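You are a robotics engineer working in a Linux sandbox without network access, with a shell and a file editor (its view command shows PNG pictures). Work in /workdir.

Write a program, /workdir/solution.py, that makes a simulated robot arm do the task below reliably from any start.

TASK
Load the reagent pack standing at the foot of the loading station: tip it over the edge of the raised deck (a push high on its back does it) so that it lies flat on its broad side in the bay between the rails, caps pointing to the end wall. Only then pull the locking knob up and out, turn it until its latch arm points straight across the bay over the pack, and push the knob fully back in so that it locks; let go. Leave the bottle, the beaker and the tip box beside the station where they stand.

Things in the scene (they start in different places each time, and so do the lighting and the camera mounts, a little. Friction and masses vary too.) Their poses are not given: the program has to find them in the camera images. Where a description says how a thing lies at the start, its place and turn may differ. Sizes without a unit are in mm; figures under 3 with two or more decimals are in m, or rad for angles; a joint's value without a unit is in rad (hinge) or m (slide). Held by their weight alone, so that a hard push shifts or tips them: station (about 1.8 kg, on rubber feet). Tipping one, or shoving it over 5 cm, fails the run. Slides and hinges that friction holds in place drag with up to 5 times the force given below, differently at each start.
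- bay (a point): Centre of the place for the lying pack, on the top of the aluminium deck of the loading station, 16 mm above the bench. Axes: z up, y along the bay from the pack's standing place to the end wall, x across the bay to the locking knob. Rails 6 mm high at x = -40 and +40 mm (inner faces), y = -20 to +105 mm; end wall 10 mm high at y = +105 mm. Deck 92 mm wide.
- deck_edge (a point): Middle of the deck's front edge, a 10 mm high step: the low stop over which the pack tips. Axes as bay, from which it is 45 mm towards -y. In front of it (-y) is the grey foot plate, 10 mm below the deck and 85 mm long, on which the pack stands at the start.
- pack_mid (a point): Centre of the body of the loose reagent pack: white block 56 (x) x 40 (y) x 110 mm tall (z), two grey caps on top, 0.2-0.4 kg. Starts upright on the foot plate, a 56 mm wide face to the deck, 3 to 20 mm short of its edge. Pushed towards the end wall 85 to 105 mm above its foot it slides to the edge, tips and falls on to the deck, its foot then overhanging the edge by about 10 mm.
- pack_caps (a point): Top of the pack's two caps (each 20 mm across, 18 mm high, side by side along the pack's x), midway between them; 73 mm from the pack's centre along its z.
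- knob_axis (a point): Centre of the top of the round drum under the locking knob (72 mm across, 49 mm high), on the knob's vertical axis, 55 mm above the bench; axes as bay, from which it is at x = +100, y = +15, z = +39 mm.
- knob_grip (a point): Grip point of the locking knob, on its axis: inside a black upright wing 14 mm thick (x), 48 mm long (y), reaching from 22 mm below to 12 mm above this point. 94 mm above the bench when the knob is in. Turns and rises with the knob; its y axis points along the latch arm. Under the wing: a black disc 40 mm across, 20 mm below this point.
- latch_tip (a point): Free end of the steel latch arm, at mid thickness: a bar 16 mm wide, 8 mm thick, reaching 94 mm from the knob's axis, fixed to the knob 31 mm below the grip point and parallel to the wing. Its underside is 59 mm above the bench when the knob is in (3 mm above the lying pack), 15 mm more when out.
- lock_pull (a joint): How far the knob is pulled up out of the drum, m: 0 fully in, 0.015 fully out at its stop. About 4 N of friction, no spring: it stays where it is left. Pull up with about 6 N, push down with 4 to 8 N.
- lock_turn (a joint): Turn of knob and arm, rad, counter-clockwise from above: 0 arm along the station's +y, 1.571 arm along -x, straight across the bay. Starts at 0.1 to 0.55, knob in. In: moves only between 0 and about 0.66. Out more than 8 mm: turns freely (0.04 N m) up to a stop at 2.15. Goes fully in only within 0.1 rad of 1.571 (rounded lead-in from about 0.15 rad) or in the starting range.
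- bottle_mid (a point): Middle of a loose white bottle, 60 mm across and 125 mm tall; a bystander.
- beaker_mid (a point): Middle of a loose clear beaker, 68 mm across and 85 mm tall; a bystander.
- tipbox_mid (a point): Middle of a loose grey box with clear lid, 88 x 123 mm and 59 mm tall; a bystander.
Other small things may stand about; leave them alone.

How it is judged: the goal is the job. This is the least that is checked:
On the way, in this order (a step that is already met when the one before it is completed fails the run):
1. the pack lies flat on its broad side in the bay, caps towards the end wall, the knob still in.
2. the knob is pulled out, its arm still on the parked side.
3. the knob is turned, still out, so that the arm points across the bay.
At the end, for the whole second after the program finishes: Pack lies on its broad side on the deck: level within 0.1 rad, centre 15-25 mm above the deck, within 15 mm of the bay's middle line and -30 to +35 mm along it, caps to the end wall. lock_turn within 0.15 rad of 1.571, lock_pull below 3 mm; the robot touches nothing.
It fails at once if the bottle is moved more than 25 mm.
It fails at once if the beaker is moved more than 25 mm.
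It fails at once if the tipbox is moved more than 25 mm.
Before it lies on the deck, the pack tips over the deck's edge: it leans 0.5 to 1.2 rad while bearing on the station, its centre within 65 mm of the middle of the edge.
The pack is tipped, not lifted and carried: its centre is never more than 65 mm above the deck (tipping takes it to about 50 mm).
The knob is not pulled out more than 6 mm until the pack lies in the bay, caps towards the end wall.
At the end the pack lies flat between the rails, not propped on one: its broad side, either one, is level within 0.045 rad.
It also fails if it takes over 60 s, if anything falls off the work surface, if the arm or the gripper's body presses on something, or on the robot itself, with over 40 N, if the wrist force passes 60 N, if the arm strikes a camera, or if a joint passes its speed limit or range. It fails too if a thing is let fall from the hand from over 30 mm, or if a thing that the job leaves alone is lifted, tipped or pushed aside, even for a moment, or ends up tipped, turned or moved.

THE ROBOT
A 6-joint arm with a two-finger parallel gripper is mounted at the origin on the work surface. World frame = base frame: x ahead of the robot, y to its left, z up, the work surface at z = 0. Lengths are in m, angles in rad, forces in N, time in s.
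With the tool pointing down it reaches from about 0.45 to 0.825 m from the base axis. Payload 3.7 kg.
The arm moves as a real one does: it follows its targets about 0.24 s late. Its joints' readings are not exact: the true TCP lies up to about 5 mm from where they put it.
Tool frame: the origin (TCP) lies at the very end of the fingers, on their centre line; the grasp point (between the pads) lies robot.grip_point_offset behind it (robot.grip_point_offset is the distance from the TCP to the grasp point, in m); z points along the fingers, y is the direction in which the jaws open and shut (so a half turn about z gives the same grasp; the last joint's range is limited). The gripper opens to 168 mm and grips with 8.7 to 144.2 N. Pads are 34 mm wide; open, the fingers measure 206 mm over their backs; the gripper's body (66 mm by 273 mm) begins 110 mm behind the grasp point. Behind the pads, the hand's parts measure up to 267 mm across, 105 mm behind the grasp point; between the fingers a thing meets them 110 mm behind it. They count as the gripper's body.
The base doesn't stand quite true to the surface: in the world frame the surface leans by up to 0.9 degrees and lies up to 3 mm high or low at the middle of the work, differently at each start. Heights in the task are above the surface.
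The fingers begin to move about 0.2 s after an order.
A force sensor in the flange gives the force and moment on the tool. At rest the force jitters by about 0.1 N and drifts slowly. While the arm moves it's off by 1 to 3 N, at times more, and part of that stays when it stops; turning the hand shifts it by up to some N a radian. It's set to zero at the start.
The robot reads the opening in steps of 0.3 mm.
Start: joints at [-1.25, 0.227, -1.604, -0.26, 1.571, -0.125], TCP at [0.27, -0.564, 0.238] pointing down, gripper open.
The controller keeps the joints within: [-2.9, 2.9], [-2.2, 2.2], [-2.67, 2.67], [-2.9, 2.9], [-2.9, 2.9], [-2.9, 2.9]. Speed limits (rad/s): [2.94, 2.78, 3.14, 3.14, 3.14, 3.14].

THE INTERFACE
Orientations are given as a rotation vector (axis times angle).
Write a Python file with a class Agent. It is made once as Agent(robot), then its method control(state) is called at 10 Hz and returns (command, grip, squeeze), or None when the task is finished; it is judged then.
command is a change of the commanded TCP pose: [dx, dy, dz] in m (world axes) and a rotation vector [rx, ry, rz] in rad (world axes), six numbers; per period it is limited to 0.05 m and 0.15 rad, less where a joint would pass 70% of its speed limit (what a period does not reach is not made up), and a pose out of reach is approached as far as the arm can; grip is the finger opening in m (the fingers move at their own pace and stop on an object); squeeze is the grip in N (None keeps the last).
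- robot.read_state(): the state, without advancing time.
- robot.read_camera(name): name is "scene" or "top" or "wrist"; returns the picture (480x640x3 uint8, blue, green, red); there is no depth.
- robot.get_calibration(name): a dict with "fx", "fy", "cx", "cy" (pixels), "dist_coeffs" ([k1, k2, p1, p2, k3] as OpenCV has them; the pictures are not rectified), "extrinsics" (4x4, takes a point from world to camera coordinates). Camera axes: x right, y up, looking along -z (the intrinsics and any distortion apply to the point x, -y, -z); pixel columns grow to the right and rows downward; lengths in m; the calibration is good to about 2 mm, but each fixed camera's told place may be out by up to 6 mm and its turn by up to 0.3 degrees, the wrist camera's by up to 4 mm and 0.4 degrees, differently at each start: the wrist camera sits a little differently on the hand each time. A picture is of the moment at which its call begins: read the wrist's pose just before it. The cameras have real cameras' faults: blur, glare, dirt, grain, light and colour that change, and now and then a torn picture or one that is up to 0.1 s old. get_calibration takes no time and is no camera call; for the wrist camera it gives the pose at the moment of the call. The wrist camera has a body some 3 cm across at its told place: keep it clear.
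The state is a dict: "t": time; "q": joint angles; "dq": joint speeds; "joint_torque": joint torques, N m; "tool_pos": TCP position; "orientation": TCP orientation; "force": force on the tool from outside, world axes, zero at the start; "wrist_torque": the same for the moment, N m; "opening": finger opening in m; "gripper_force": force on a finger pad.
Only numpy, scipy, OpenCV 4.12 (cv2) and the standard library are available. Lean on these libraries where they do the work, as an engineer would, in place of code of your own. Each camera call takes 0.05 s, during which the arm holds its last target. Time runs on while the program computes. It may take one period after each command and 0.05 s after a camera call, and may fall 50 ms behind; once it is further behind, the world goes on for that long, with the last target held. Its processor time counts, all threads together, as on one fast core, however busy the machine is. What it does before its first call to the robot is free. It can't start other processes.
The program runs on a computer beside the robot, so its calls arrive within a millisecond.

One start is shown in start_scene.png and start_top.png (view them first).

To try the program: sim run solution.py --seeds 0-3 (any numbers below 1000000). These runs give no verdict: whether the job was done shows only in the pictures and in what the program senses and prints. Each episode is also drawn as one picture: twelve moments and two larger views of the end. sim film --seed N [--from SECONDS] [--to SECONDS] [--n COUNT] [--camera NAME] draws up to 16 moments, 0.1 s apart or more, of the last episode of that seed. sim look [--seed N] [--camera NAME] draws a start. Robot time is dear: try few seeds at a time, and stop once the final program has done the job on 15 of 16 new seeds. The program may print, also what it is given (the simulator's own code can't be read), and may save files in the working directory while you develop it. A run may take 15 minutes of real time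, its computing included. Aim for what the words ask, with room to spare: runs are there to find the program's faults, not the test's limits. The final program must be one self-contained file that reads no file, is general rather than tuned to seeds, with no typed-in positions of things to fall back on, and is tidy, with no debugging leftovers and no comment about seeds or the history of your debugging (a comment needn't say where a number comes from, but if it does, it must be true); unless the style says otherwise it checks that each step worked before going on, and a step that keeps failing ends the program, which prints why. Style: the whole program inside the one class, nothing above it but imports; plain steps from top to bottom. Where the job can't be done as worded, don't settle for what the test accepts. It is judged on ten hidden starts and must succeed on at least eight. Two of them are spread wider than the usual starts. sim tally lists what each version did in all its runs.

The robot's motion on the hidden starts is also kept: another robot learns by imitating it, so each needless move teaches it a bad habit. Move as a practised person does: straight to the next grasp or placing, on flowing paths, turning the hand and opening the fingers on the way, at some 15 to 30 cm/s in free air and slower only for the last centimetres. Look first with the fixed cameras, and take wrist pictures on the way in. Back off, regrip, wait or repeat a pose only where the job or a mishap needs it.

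View /workdir/start_scene.png

View /workdir/start_top.png

```bash
cd /workdir; ls -la; sim --help; sim run --help; sim look --help; sim film --help; nproc; python3 -c "import cv2,scipy;print(cv2.__version__,scipy.__version__)"
```

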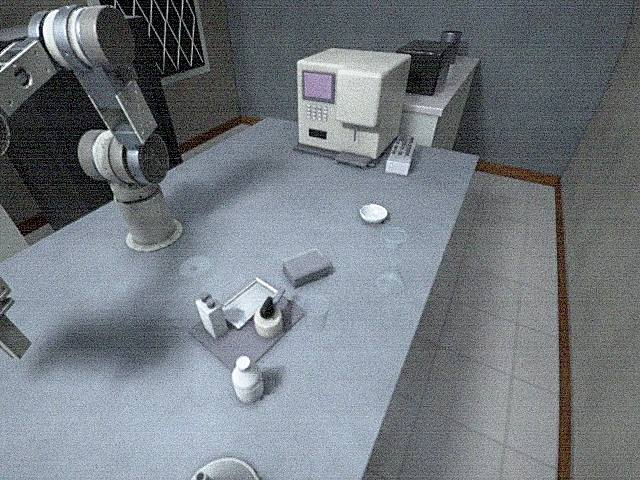

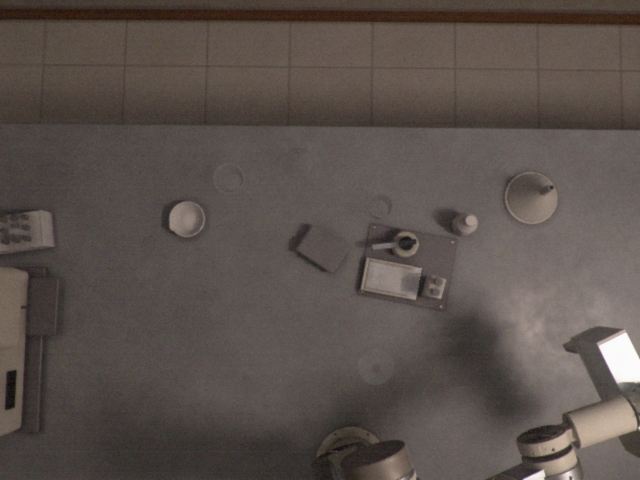

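```text
total 1160
drwxr-xr-x  3 agent agent   4096 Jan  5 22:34 .
drwxr-xr-x 23 root  root    4096 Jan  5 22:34 ..
drwxr-xr-x  2 agent agent   4096 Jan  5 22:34 pics
-rw-r--r--  1 agent agent 763611 Jan  1  1970 start_scene.png
-rw-r--r--  1 agent agent 406740 Jan  1  1970 start_top.png
usage: sim [-h] {run,look,film,tally} ...

positional arguments:
  {run,look,film,tally}

options:
  -h, --help            show this help message and exit
usage: sim run [-h] [--seeds SEEDS] [--film] program

positional arguments:
  program

options:
  -h, --help     show this help message and exit
  --seeds SEEDS
  --film
usage: sim look [-h] [--seed SEED] [--camera CAMERA]

options:
  -h, --help       show this help message and exit
  --seed SEED
  --camera CAMERA
usage: sim film [-h] [--seed SEED] [--from START] [--to STOP] [--n N]
                [--camera CAMERA]

options:
  -h, --help       show this help message and exit
  --seed SEED
  --from START
  --to STOP
  --n N
  --camera CAMERA
4
4.12.0 1.16.1
```

```bash
cd /workdir; mkdir -p d; cat > probe.py <<'E'
import numpy as np, cv2, pickle, time, os
class Agent:
    def __init__(s, robot):
        s.r=robot
    def control(s, st):
        r=s.r
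        out={'st':st}
        for n in ('top','scene','wrist'):
            out[n]=(r.get_calibration(n),[r.read_camera(n) for i in range(3)])
        k=len(os.listdir('d'))
        fn='d/s_%d.pkl'%(time.time()*1000)
        pickle.dump(out,open(fn,'wb'))
        print(fn)
        np.set_printoptions(precision=4,suppress=True)
        if k==0:
            print(st,r.grip_point_offset,[a for a in dir(r)])
            for n in ('top','scene','wrist'): print(n,out[n][0],np.linalg.inv(out[n][0]['extrinsics']))
        return None
E
time sim run probe.py --seeds 0; time sim run probe.py --seeds 1-11; ls pics d
```

```text
seed 0: ran (1.75 s)
  peaks (forces smoothed over 0.04 s; joint_speed as a share of its limit): {'wrist_N': 0.03, 'joint_speed': 0.0}
  printed:
    d/s_1799188639350.pkl
    {'t': 0.0, 'q': array([-1.2501,  0.2266, -1.6049, -0.2595,  1.5708, -0.1251]), 'dq': array([ 0.0004, -0.0002, -0.001 , -0.0001, -0.0007, -0.0001]), 'joint_torque': array([ -0.1797, -49.5698,  33.6336,  -8.7893,  -0.0179,   0.0046]), 'tool_pos': array([ 0.2694, -0.5635,  0.238 ]), 'orientation': array([-2.6569,  1.675 ,  0.0015]), 'force': array([0., 0., 0.]), 'wrist_torque': array([-0.    , -0.0005,  0.0003]), 'gripper_force': 0.0, 'opening': 0.168112} 0.0115 ['IKError', '__class__', '__delattr__', '__dict__', '__dir__', '__doc__', '__eq__', '__format__', '__ge__', '__getattribute__', '__getstate__', '__gt__', '__hash__', '__init__', '__init_subclass__', '__le__', '__lt__', '__module__', '__ne__', '__new__', '__reduce__', '__reduce_ex__', '__repr__', '__setattr__', '__sizeof__', '__str__', '__subclasshook__', '__weakref__', 'get_calibration', 'grip_point_offset', 'read_camera', 'read_state']
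    top {'fx': 608.8, 'fy': 608.8, 'cx': 334.7, 'cy': 249.9, 'dist_coeffs': array([-0.0148,  0.    ,  0.    ,  0.    ,  0.    ]), 'extrinsics': array([[-0.0074, -0.9999, -0.0073,  0.0455],
           [ 0.9969, -0.0079,  0.0785, -0.5942],
           [-0.0786, -0.0067,  0.9969, -1.6855],
           [ 0.    ,  0.    ,  0.    ,  1.    ]])} [[-0.0074  0.9969 -0.0786  0.4602]
     [-0.9999 -0.0079 -0.0067  0.0295]
     [-0.0073  0.0785  0.9969  1.7272]
     [ 0.      0.      0.      1.    ]]
    scene {'fx': 324.32, 'fy': 322.99, 'cx': 300.79, 'cy': 246.64, 'dist_coeffs': array([ 0.023, -0.038,  0.   ,  0.   ,  0.   ]), 'extrinsics': array([[ 0.8458,  0.5334,  0.0048, -0.5159],
           [-0.3612,  0.566 ,  0.7411,  0.0973],
           [ 0.3926, -0.6286,  0.6714, -1.2224],
           [ 0.    ,  0.    ,  0.    ,  1.    ]])} [[ 0.8458 -0.3612  0.3926  0.9514]
     [ 0.5334  0.566  -0.6286 -0.5482]
     [ 0.0048  0.7411  0.6714  0.7511]
     [ 0.      0.      0.      1.    ]]
    wrist {'fx': 422.1333333333333, 'fy': 422.1333333333333, 'cx': 316.56666666666666, 'cy': 239.63333333333333, 'dist_coeffs': array([0.043, 0.   , 0.   , 0.   , 0.   ]), 'extrinsics': array([[-0.9019, -0.432 , -0.0004, -0.0181],
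           [ 0.416 , -0.8682, -0.2707, -0.567 ],
           [ 0.1166, -0.2442,  0.9627, -0.6344],
           [ 0.    ,  0.    ,  0.    ,  1.    ]])} [[-0.9019  0.416   0.1166  0.2936]
     [-0.432  -0.8682 -0.2442 -0.655 ]
     [-0.0004 -0.2707  0.9627  0.4572]
     [ 0.      0.      0.      1.    ]]
1 run
seed 1: ran (1.75 s)
  peaks (forces smoothed over 0.04 s; joint_speed as a share of its limit): {'wrist_N': 0.03, 'joint_speed': 0.0}
  printed:
    d/s_1799188646216.pkl
seed 2: ran (1.75 s)
  peaks (forces smoothed over 0.04 s; joint_speed as a share of its limit): {'wrist_N': 0.03, 'joint_speed': 0.0}
  printed:
    d/s_1799188646227.pkl
seed 3: ran (1.75 s)
  peaks (forces smoothed over 0.04 s; joint_speed as a share of its limit): {'wrist_N': 0.02, 'joint_speed': 0.0}
  printed:
    d/s_1799188646083.pkl
seed 4: ran (1.75 s)
  peaks (forces smoothed over 0.04 s; joint_speed as a share of its limit): {'wrist_N': 0.04, 'joint_speed': 0.0}
  printed:
    d/s_1799188645793.pkl
seed 5: ran (1.75 s)
  peaks (forces smoothed over 0.04 s; joint_speed as a share of its limit): {'wrist_N': 0.05, 'joint_speed': 0.0}
  printed:
    d/s_1799188651895.pkl
seed 6: ran (1.75 s)
  peaks (forces smoothed over 0.04 s; joint_speed as a share of its limit): {'wrist_N': 0.02, 'joint_speed': 0.0}
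  printed:
    d/s_1799188652112.pkl
seed 7: ran (1.75 s)
  peaks (forces smoothed over 0.04 s; joint_speed as a share of its limit): {'wrist_N': 0.03, 'joint_speed': 0.0}
  printed:
    d/s_1799188652597.pkl
seed 8: ran (1.75 s)
  peaks (forces smoothed over 0.04 s; joint_speed as a share of its limit): {'wrist_N': 0.04, 'joint_speed': 0.0}
  printed:
    d/s_1799188652478.pkl
seed 9: ran (1.75 s)
  peaks (forces smoothed over 0.04 s; joint_speed as a share of its limit): {'wrist_N': 0.03, 'joint_speed': 0.0}
  printed:
    d/s_1799188657420.pkl
seed 10: ran (1.75 s)
  peaks (forces smoothed over 0.04 s; joint_speed as a share of its limit): {'wrist_N': 0.03, 'joint_speed': 0.0}
  printed:
    d/s_1799188657272.pkl
seed 11: ran (1.75 s)
  peaks (forces smoothed over 0.04 s; joint_speed as a share of its limit): {'wrist_N': 0.04, 'joint_speed': 0.0}
  printed:
    d/s_1799188657829.pkl
11 run
d:
s_1799188639350.pkl
s_1799188645793.pkl
s_1799188646083.pkl
s_1799188646216.pkl
s_1799188646227.pkl
s_1799188651895.pkl
s_1799188652112.pkl
s_1799188652478.pkl
s_1799188652597.pkl
s_1799188657272.pkl
s_1799188657420.pkl
s_1799188657829.pkl

pics:

real	0m5.145s
user	0m0.015s
sys	0m0.011s

real	0m18.506s
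user	0m0.023s
sys	0m0.005s
```

```bash
cd /workdir; cat > v.py <<'E'
import pickle,glob,cv2,numpy as np
F=sorted(glob.glob('d/s_*.pkl'))
D=[pickle.load(open(f,'rb')) for f in F]
for n in ('top','scene'):
    I=[np.mean(d[n][1],0).astype('u1') for d in D]
    cv2.imwrite(n+'.png',np.vstack([np.hstack(I[i:i+3]) for i in range(0,12,3)]))
cv2.imwrite('w.png',np.hstack([D[0]['wrist'][1][0],D[1]['wrist'][1][0]]))
for d in D: print(np.linalg.inv(d['top'][0]['extrinsics'])[:3,3],np.linalg.inv(d['scene'][0]['extrinsics'])[:3,3],np.linalg.inv(d['wrist'][0]['extrinsics'])[:3,3])
E
python3 v.py
```

View /workdir/top.png

View /workdir/scene.png

View /workdir/w.png

```text
[0.46017899 0.02948811 1.72723001] [ 0.95138993 -0.54818601  0.75109119] [ 0.29357495 -0.65501116  0.45723561]
[0.45871363 0.04601243 1.75324725] [ 0.97382682 -0.52413312  0.74124904] [ 0.29364097 -0.65522899  0.45726651]
[0.44062428 0.04708098 1.74768476] [ 0.95869439 -0.55437585  0.74129411] [ 0.29361263 -0.65509599  0.45678827]
[0.46392421 0.05591766 1.74715654] [ 0.96283139 -0.56272331  0.71079418] [ 0.2935703  -0.65501384  0.45723811]
[0.44903227 0.05321684 1.75019067] [ 0.96855035 -0.54340098  0.73353434] [ 0.29365616 -0.65521933  0.45726758]
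[0.45265934 0.04394201 1.73597813] [ 0.95772261 -0.56357063  0.73051777] [ 0.29362681 -0.65513589  0.45769278]
[0.49795168 0.03578526 1.74252101] [ 0.9608173  -0.54963687  0.74285402] [ 0.29360097 -0.655101    0.45679114]
[0.48326967 0.06511911 1.74184646] [ 0.98821011 -0.54178848  0.71249996] [ 0.29362205 -0.65513439  0.45771384]
[0.42686712 0.02398635 1.72989202] [ 0.9404197  -0.56776254  0.71092481] [ 0.29360967 -0.65509824  0.45679549]
[0.49694891 0.03476866 1.75838629] [ 0.96183893 -0.54117136  0.73192833] [ 0.29361499 -0.65514233  0.45769365]
[0.47024637 0.06316497 1.75081202] [ 0.9660431  -0.53098126  0.7247364 ] [ 0.29360112 -0.65509773  0.4567813 ]
[0.43895691 0.0549729  1.75278625] [ 0.94161453 -0.52183957  0.74079528] [ 0.29365299 -0.65522314  0.45726396]
```

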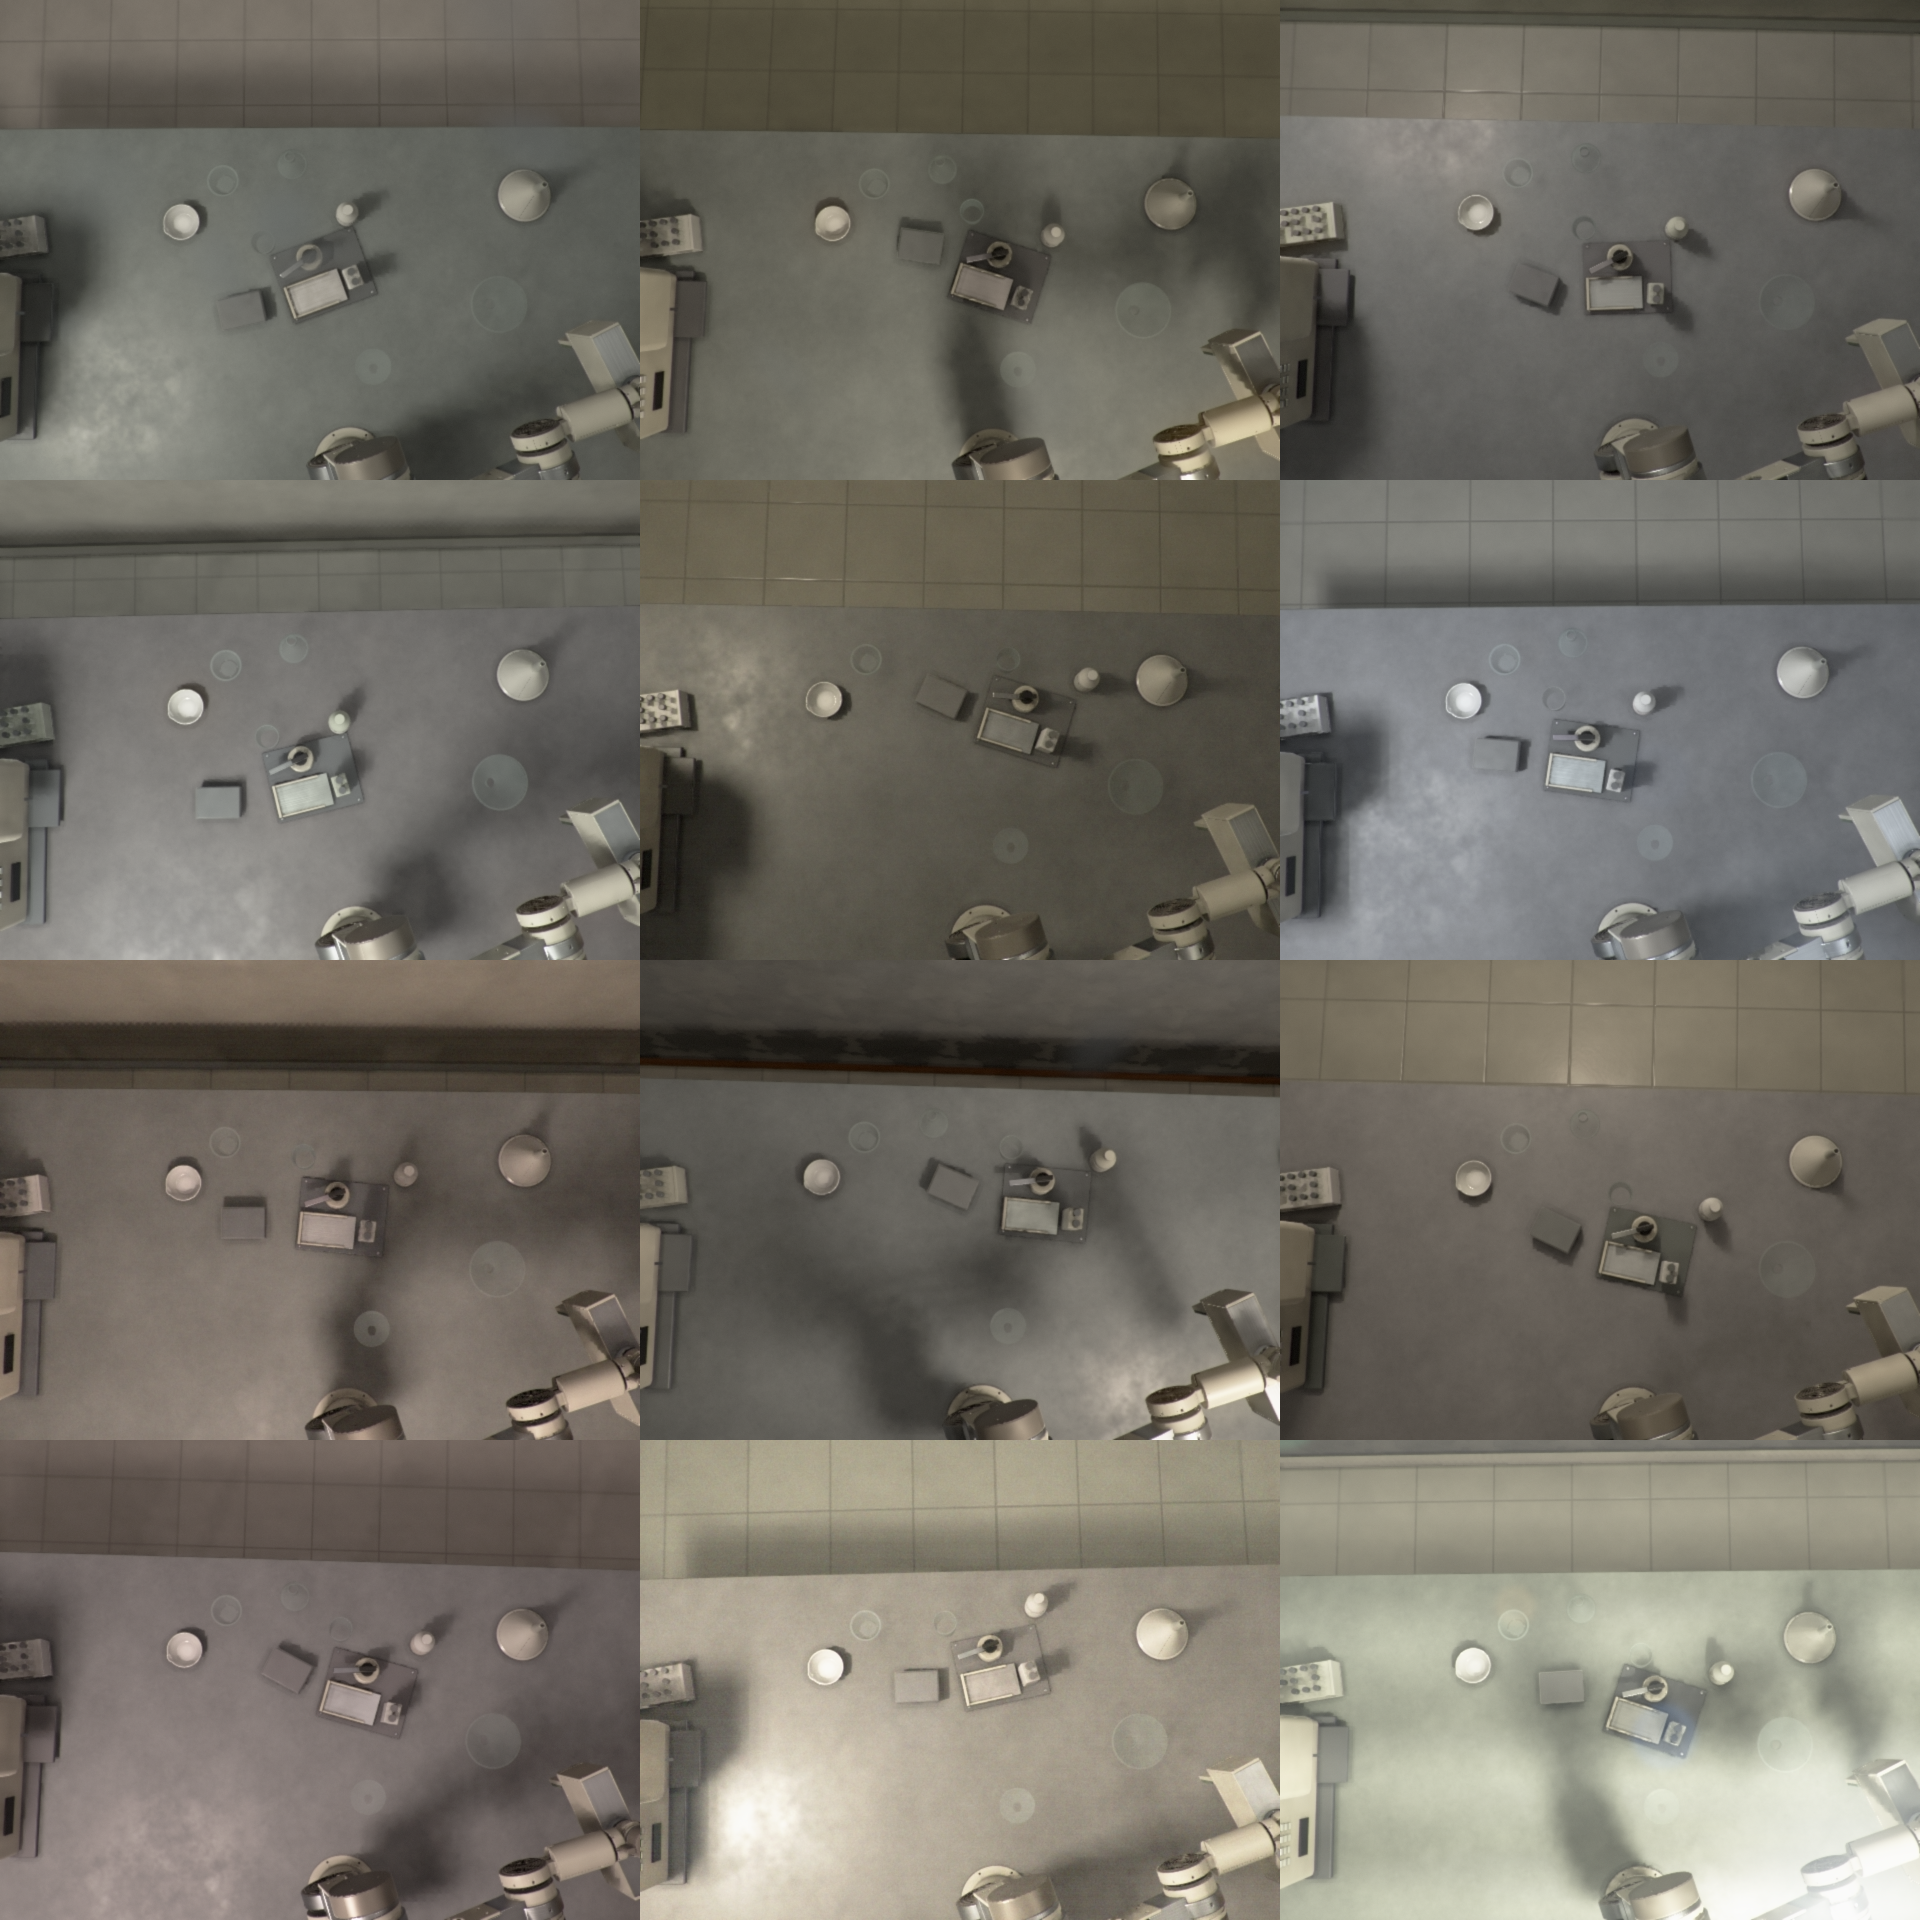

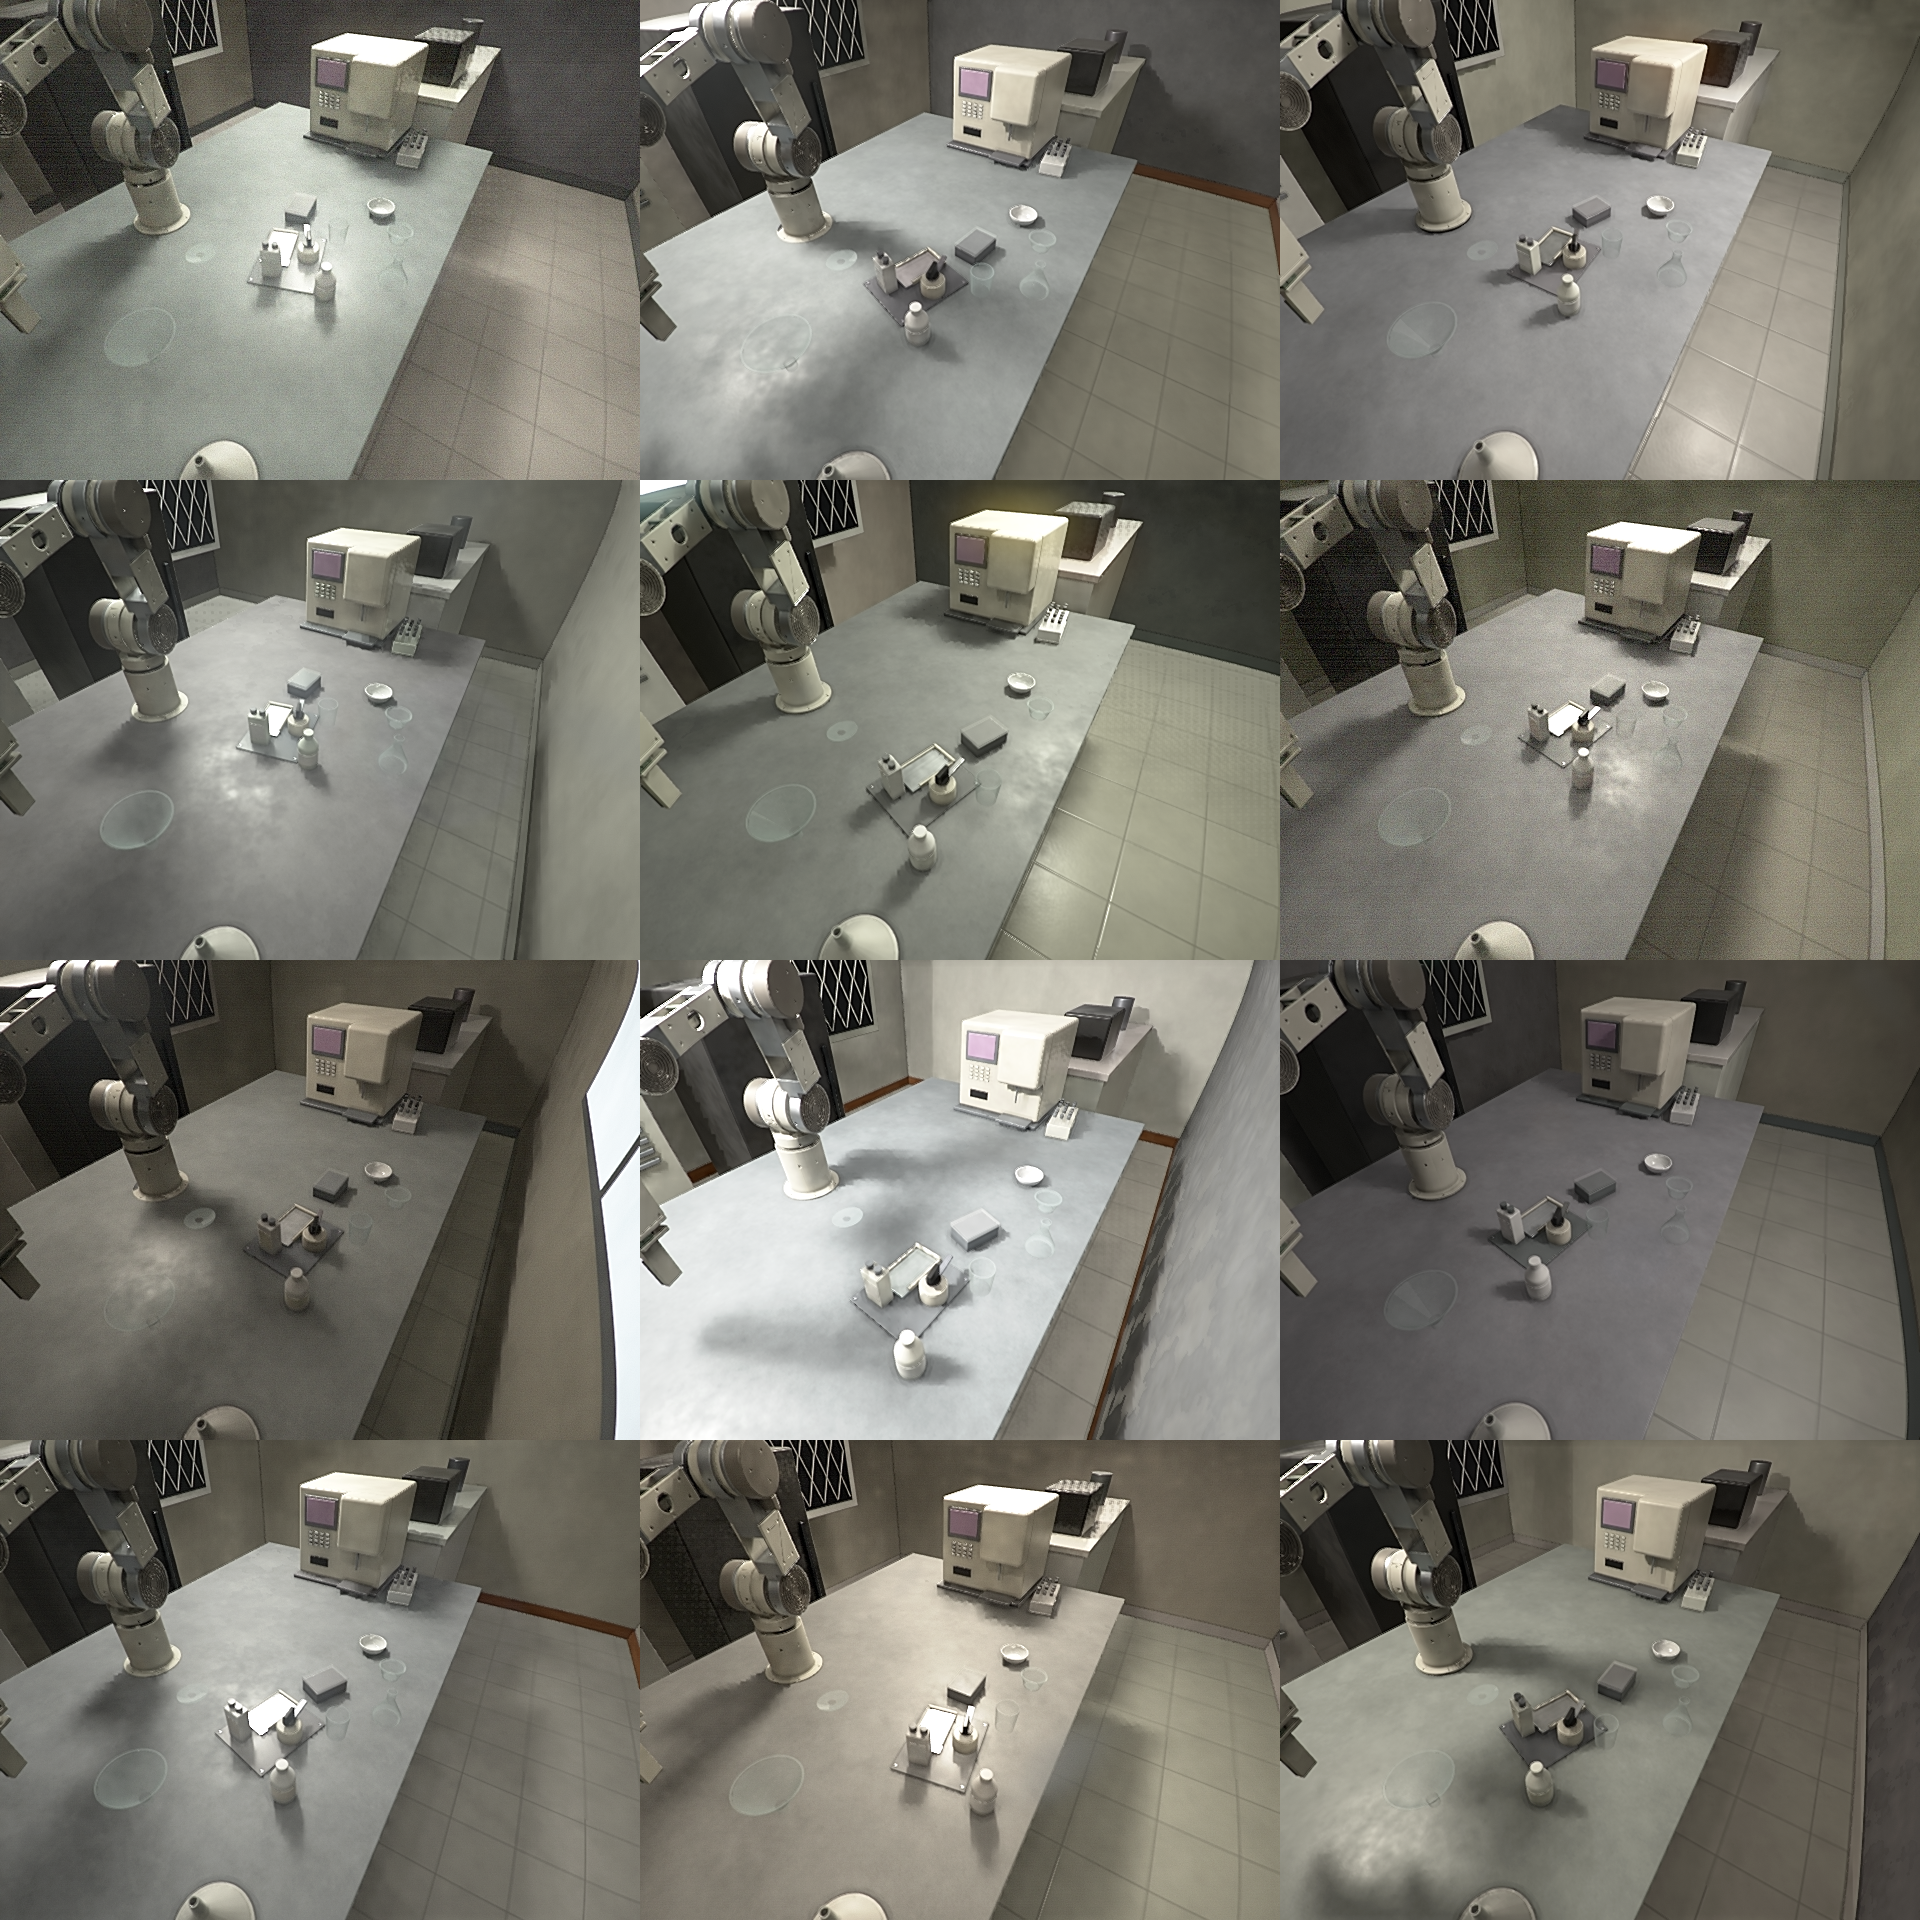

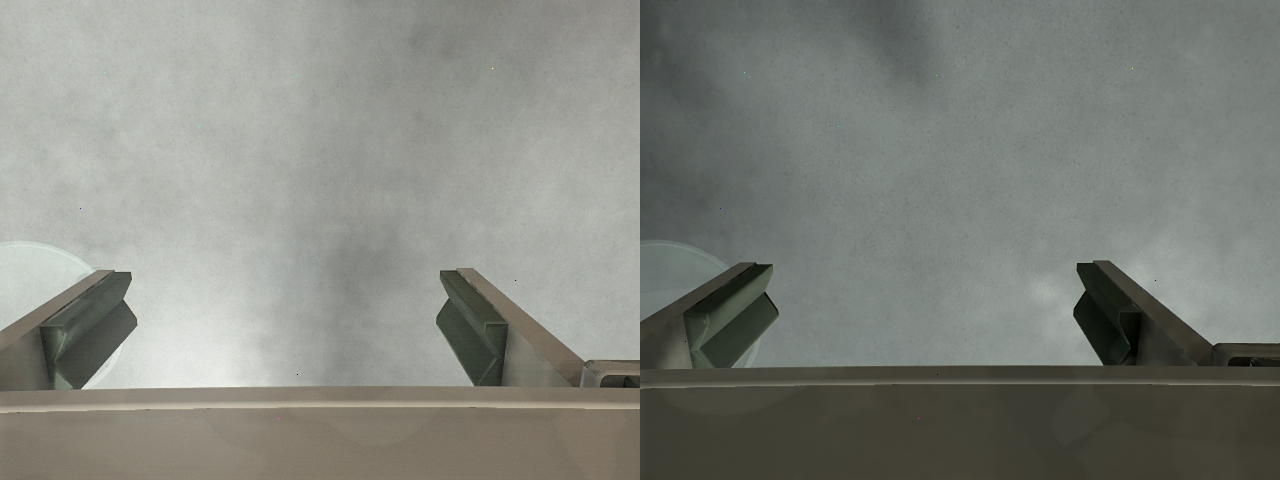

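```bash
cd /workdir; cat > c.py <<'E'
import pickle,glob,cv2,numpy as np,time
def project(cal,P):
    E=cal['extrinsics'];c=P@E[:3,:3].T+E[:3,3]
    x=c[...,0]/-c[...,2];y=c[...,1]/c[...,2];r=x*x+y*y;k=cal['dist_coeffs']
    g=1+k[0]*r+k[1]*r*r+k[4]*r**3
    return np.stack([cal['fx']*x*g+cal['cx'],cal['fy']*y*g+cal['cy']],-1)
def coarse(cal,img):
    s=.004
    X,Y=np.meshgrid(np.arange(.15,.95,s),np.arange(-.6,.5,s))
    uv=project(cal,np.dstack([X,Y,X*0+.025])).astype('f4')
    g=cv2.remap(np.log(img.mean(2).astype('f4')+8),uv,None,cv2.INTER_LINEAR,borderMode=cv2.BORDER_REPLICATE)
    bp=lambda a:cv2.GaussianBlur(a,(0,0),.8)-cv2.GaussianBlur(a,(0,0),5)
    g=bp(g)
    u,v=np.meshgrid(*[np.arange(-36,37)*s]*2)
    res=[]
    for a in np.arange(-np.pi,np.pi,.08):
        x=np.cos(a)*u+np.sin(a)*v+.04;y=-np.sin(a)*u+np.cos(a)*v
        T=np.zeros(u.shape,'f4')
        T[(abs(x)<.046)&(y>-.045)&(y<.111)]=1
        r=np.hypot(x-.1,y-.015);T[r<.036]=1;T[r<.021]=-.7
        T[(abs(x)<.028)&(abs(y+.08)<.02)]=.7
        m=cv2.matchTemplate(g,bp(T),cv2.TM_CCOEFF_NORMED)
        _,sc,_,(i,j)=cv2.minMaxLoc(m)
        res.append((sc,X[j+36,i+36]-.04*np.cos(a),Y[j+36,i+36]-.04*np.sin(a),a))
    b=max(res)
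    return b,max(r[0] for r in res if abs(r[3]-b[3])>.5)
if __name__=='__main__':
    o=[]
    for f in sorted(glob.glob('d/s_*.pkl')):
        d=pickle.load(open(f,'rb'));cal,I=d['top']
        t=time.process_time();b,s2=coarse(cal,I[0]);print(np.round(b,3),s2,time.process_time()-t)
        _,x0,y0,a=b
        x,y=np.meshgrid(np.arange(-.1,.22,.0008),np.arange(.16,-.16,-.0008))
        P=np.dstack([x0+np.cos(a)*x-np.sin(a)*y,y0+np.sin(a)*x+np.cos(a)*y,x*0+.016])
        o.append(cv2.normalize(cv2.remap(np.mean(I,0).astype('u1'),project(cal,P).astype('f4'),None,cv2.INTER_CUBIC),None,0,255,cv2.NORM_MINMAX))
    cv2.imwrite('o.png',np.vstack([np.hstack(o[i:i+4]) for i in range(0,12,4)]))
E
python3 c.py
```

View /workdir/o.png

```text
[0.603 0.489 0.065 0.378] 0.4072493314743042 0.22269515999999998
[ 0.73   0.483  0.006 -0.262] 0.4599461555480957 0.06736876999999997
[0.715 0.454 0.03  0.058] 0.4774158298969269 0.06651117000000006
[0.74  0.415 0.123 0.218] 0.5173419713973999 0.06462914999999991
[ 0.68   0.592 -0.083 -0.342] 0.526675820350647 0.06574853000000003
[ 0.761  0.459  0.127 -0.182] 0.5546802878379822 0.06572058000000003
[ 0.732  0.538  0.028 -0.102] 0.48390257358551025 0.06484406999999992
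[ 0.689  0.578 -0.16  -0.102] 0.46276557445526123 0.06765945000000007
[ 0.702  0.439 -0.013 -0.182] 0.5073468685150146 0.06633730999999998
[ 0.698  0.527 -0.038 -0.262] 0.4839875400066376 0.06384964000000015
[ 0.682  0.626 -0.026  0.138] 0.4907405376434326 0.06314865000000003
[ 0.666  0.492 -0.031 -0.342] 0.4784221649169922 0.0671119899999999
```

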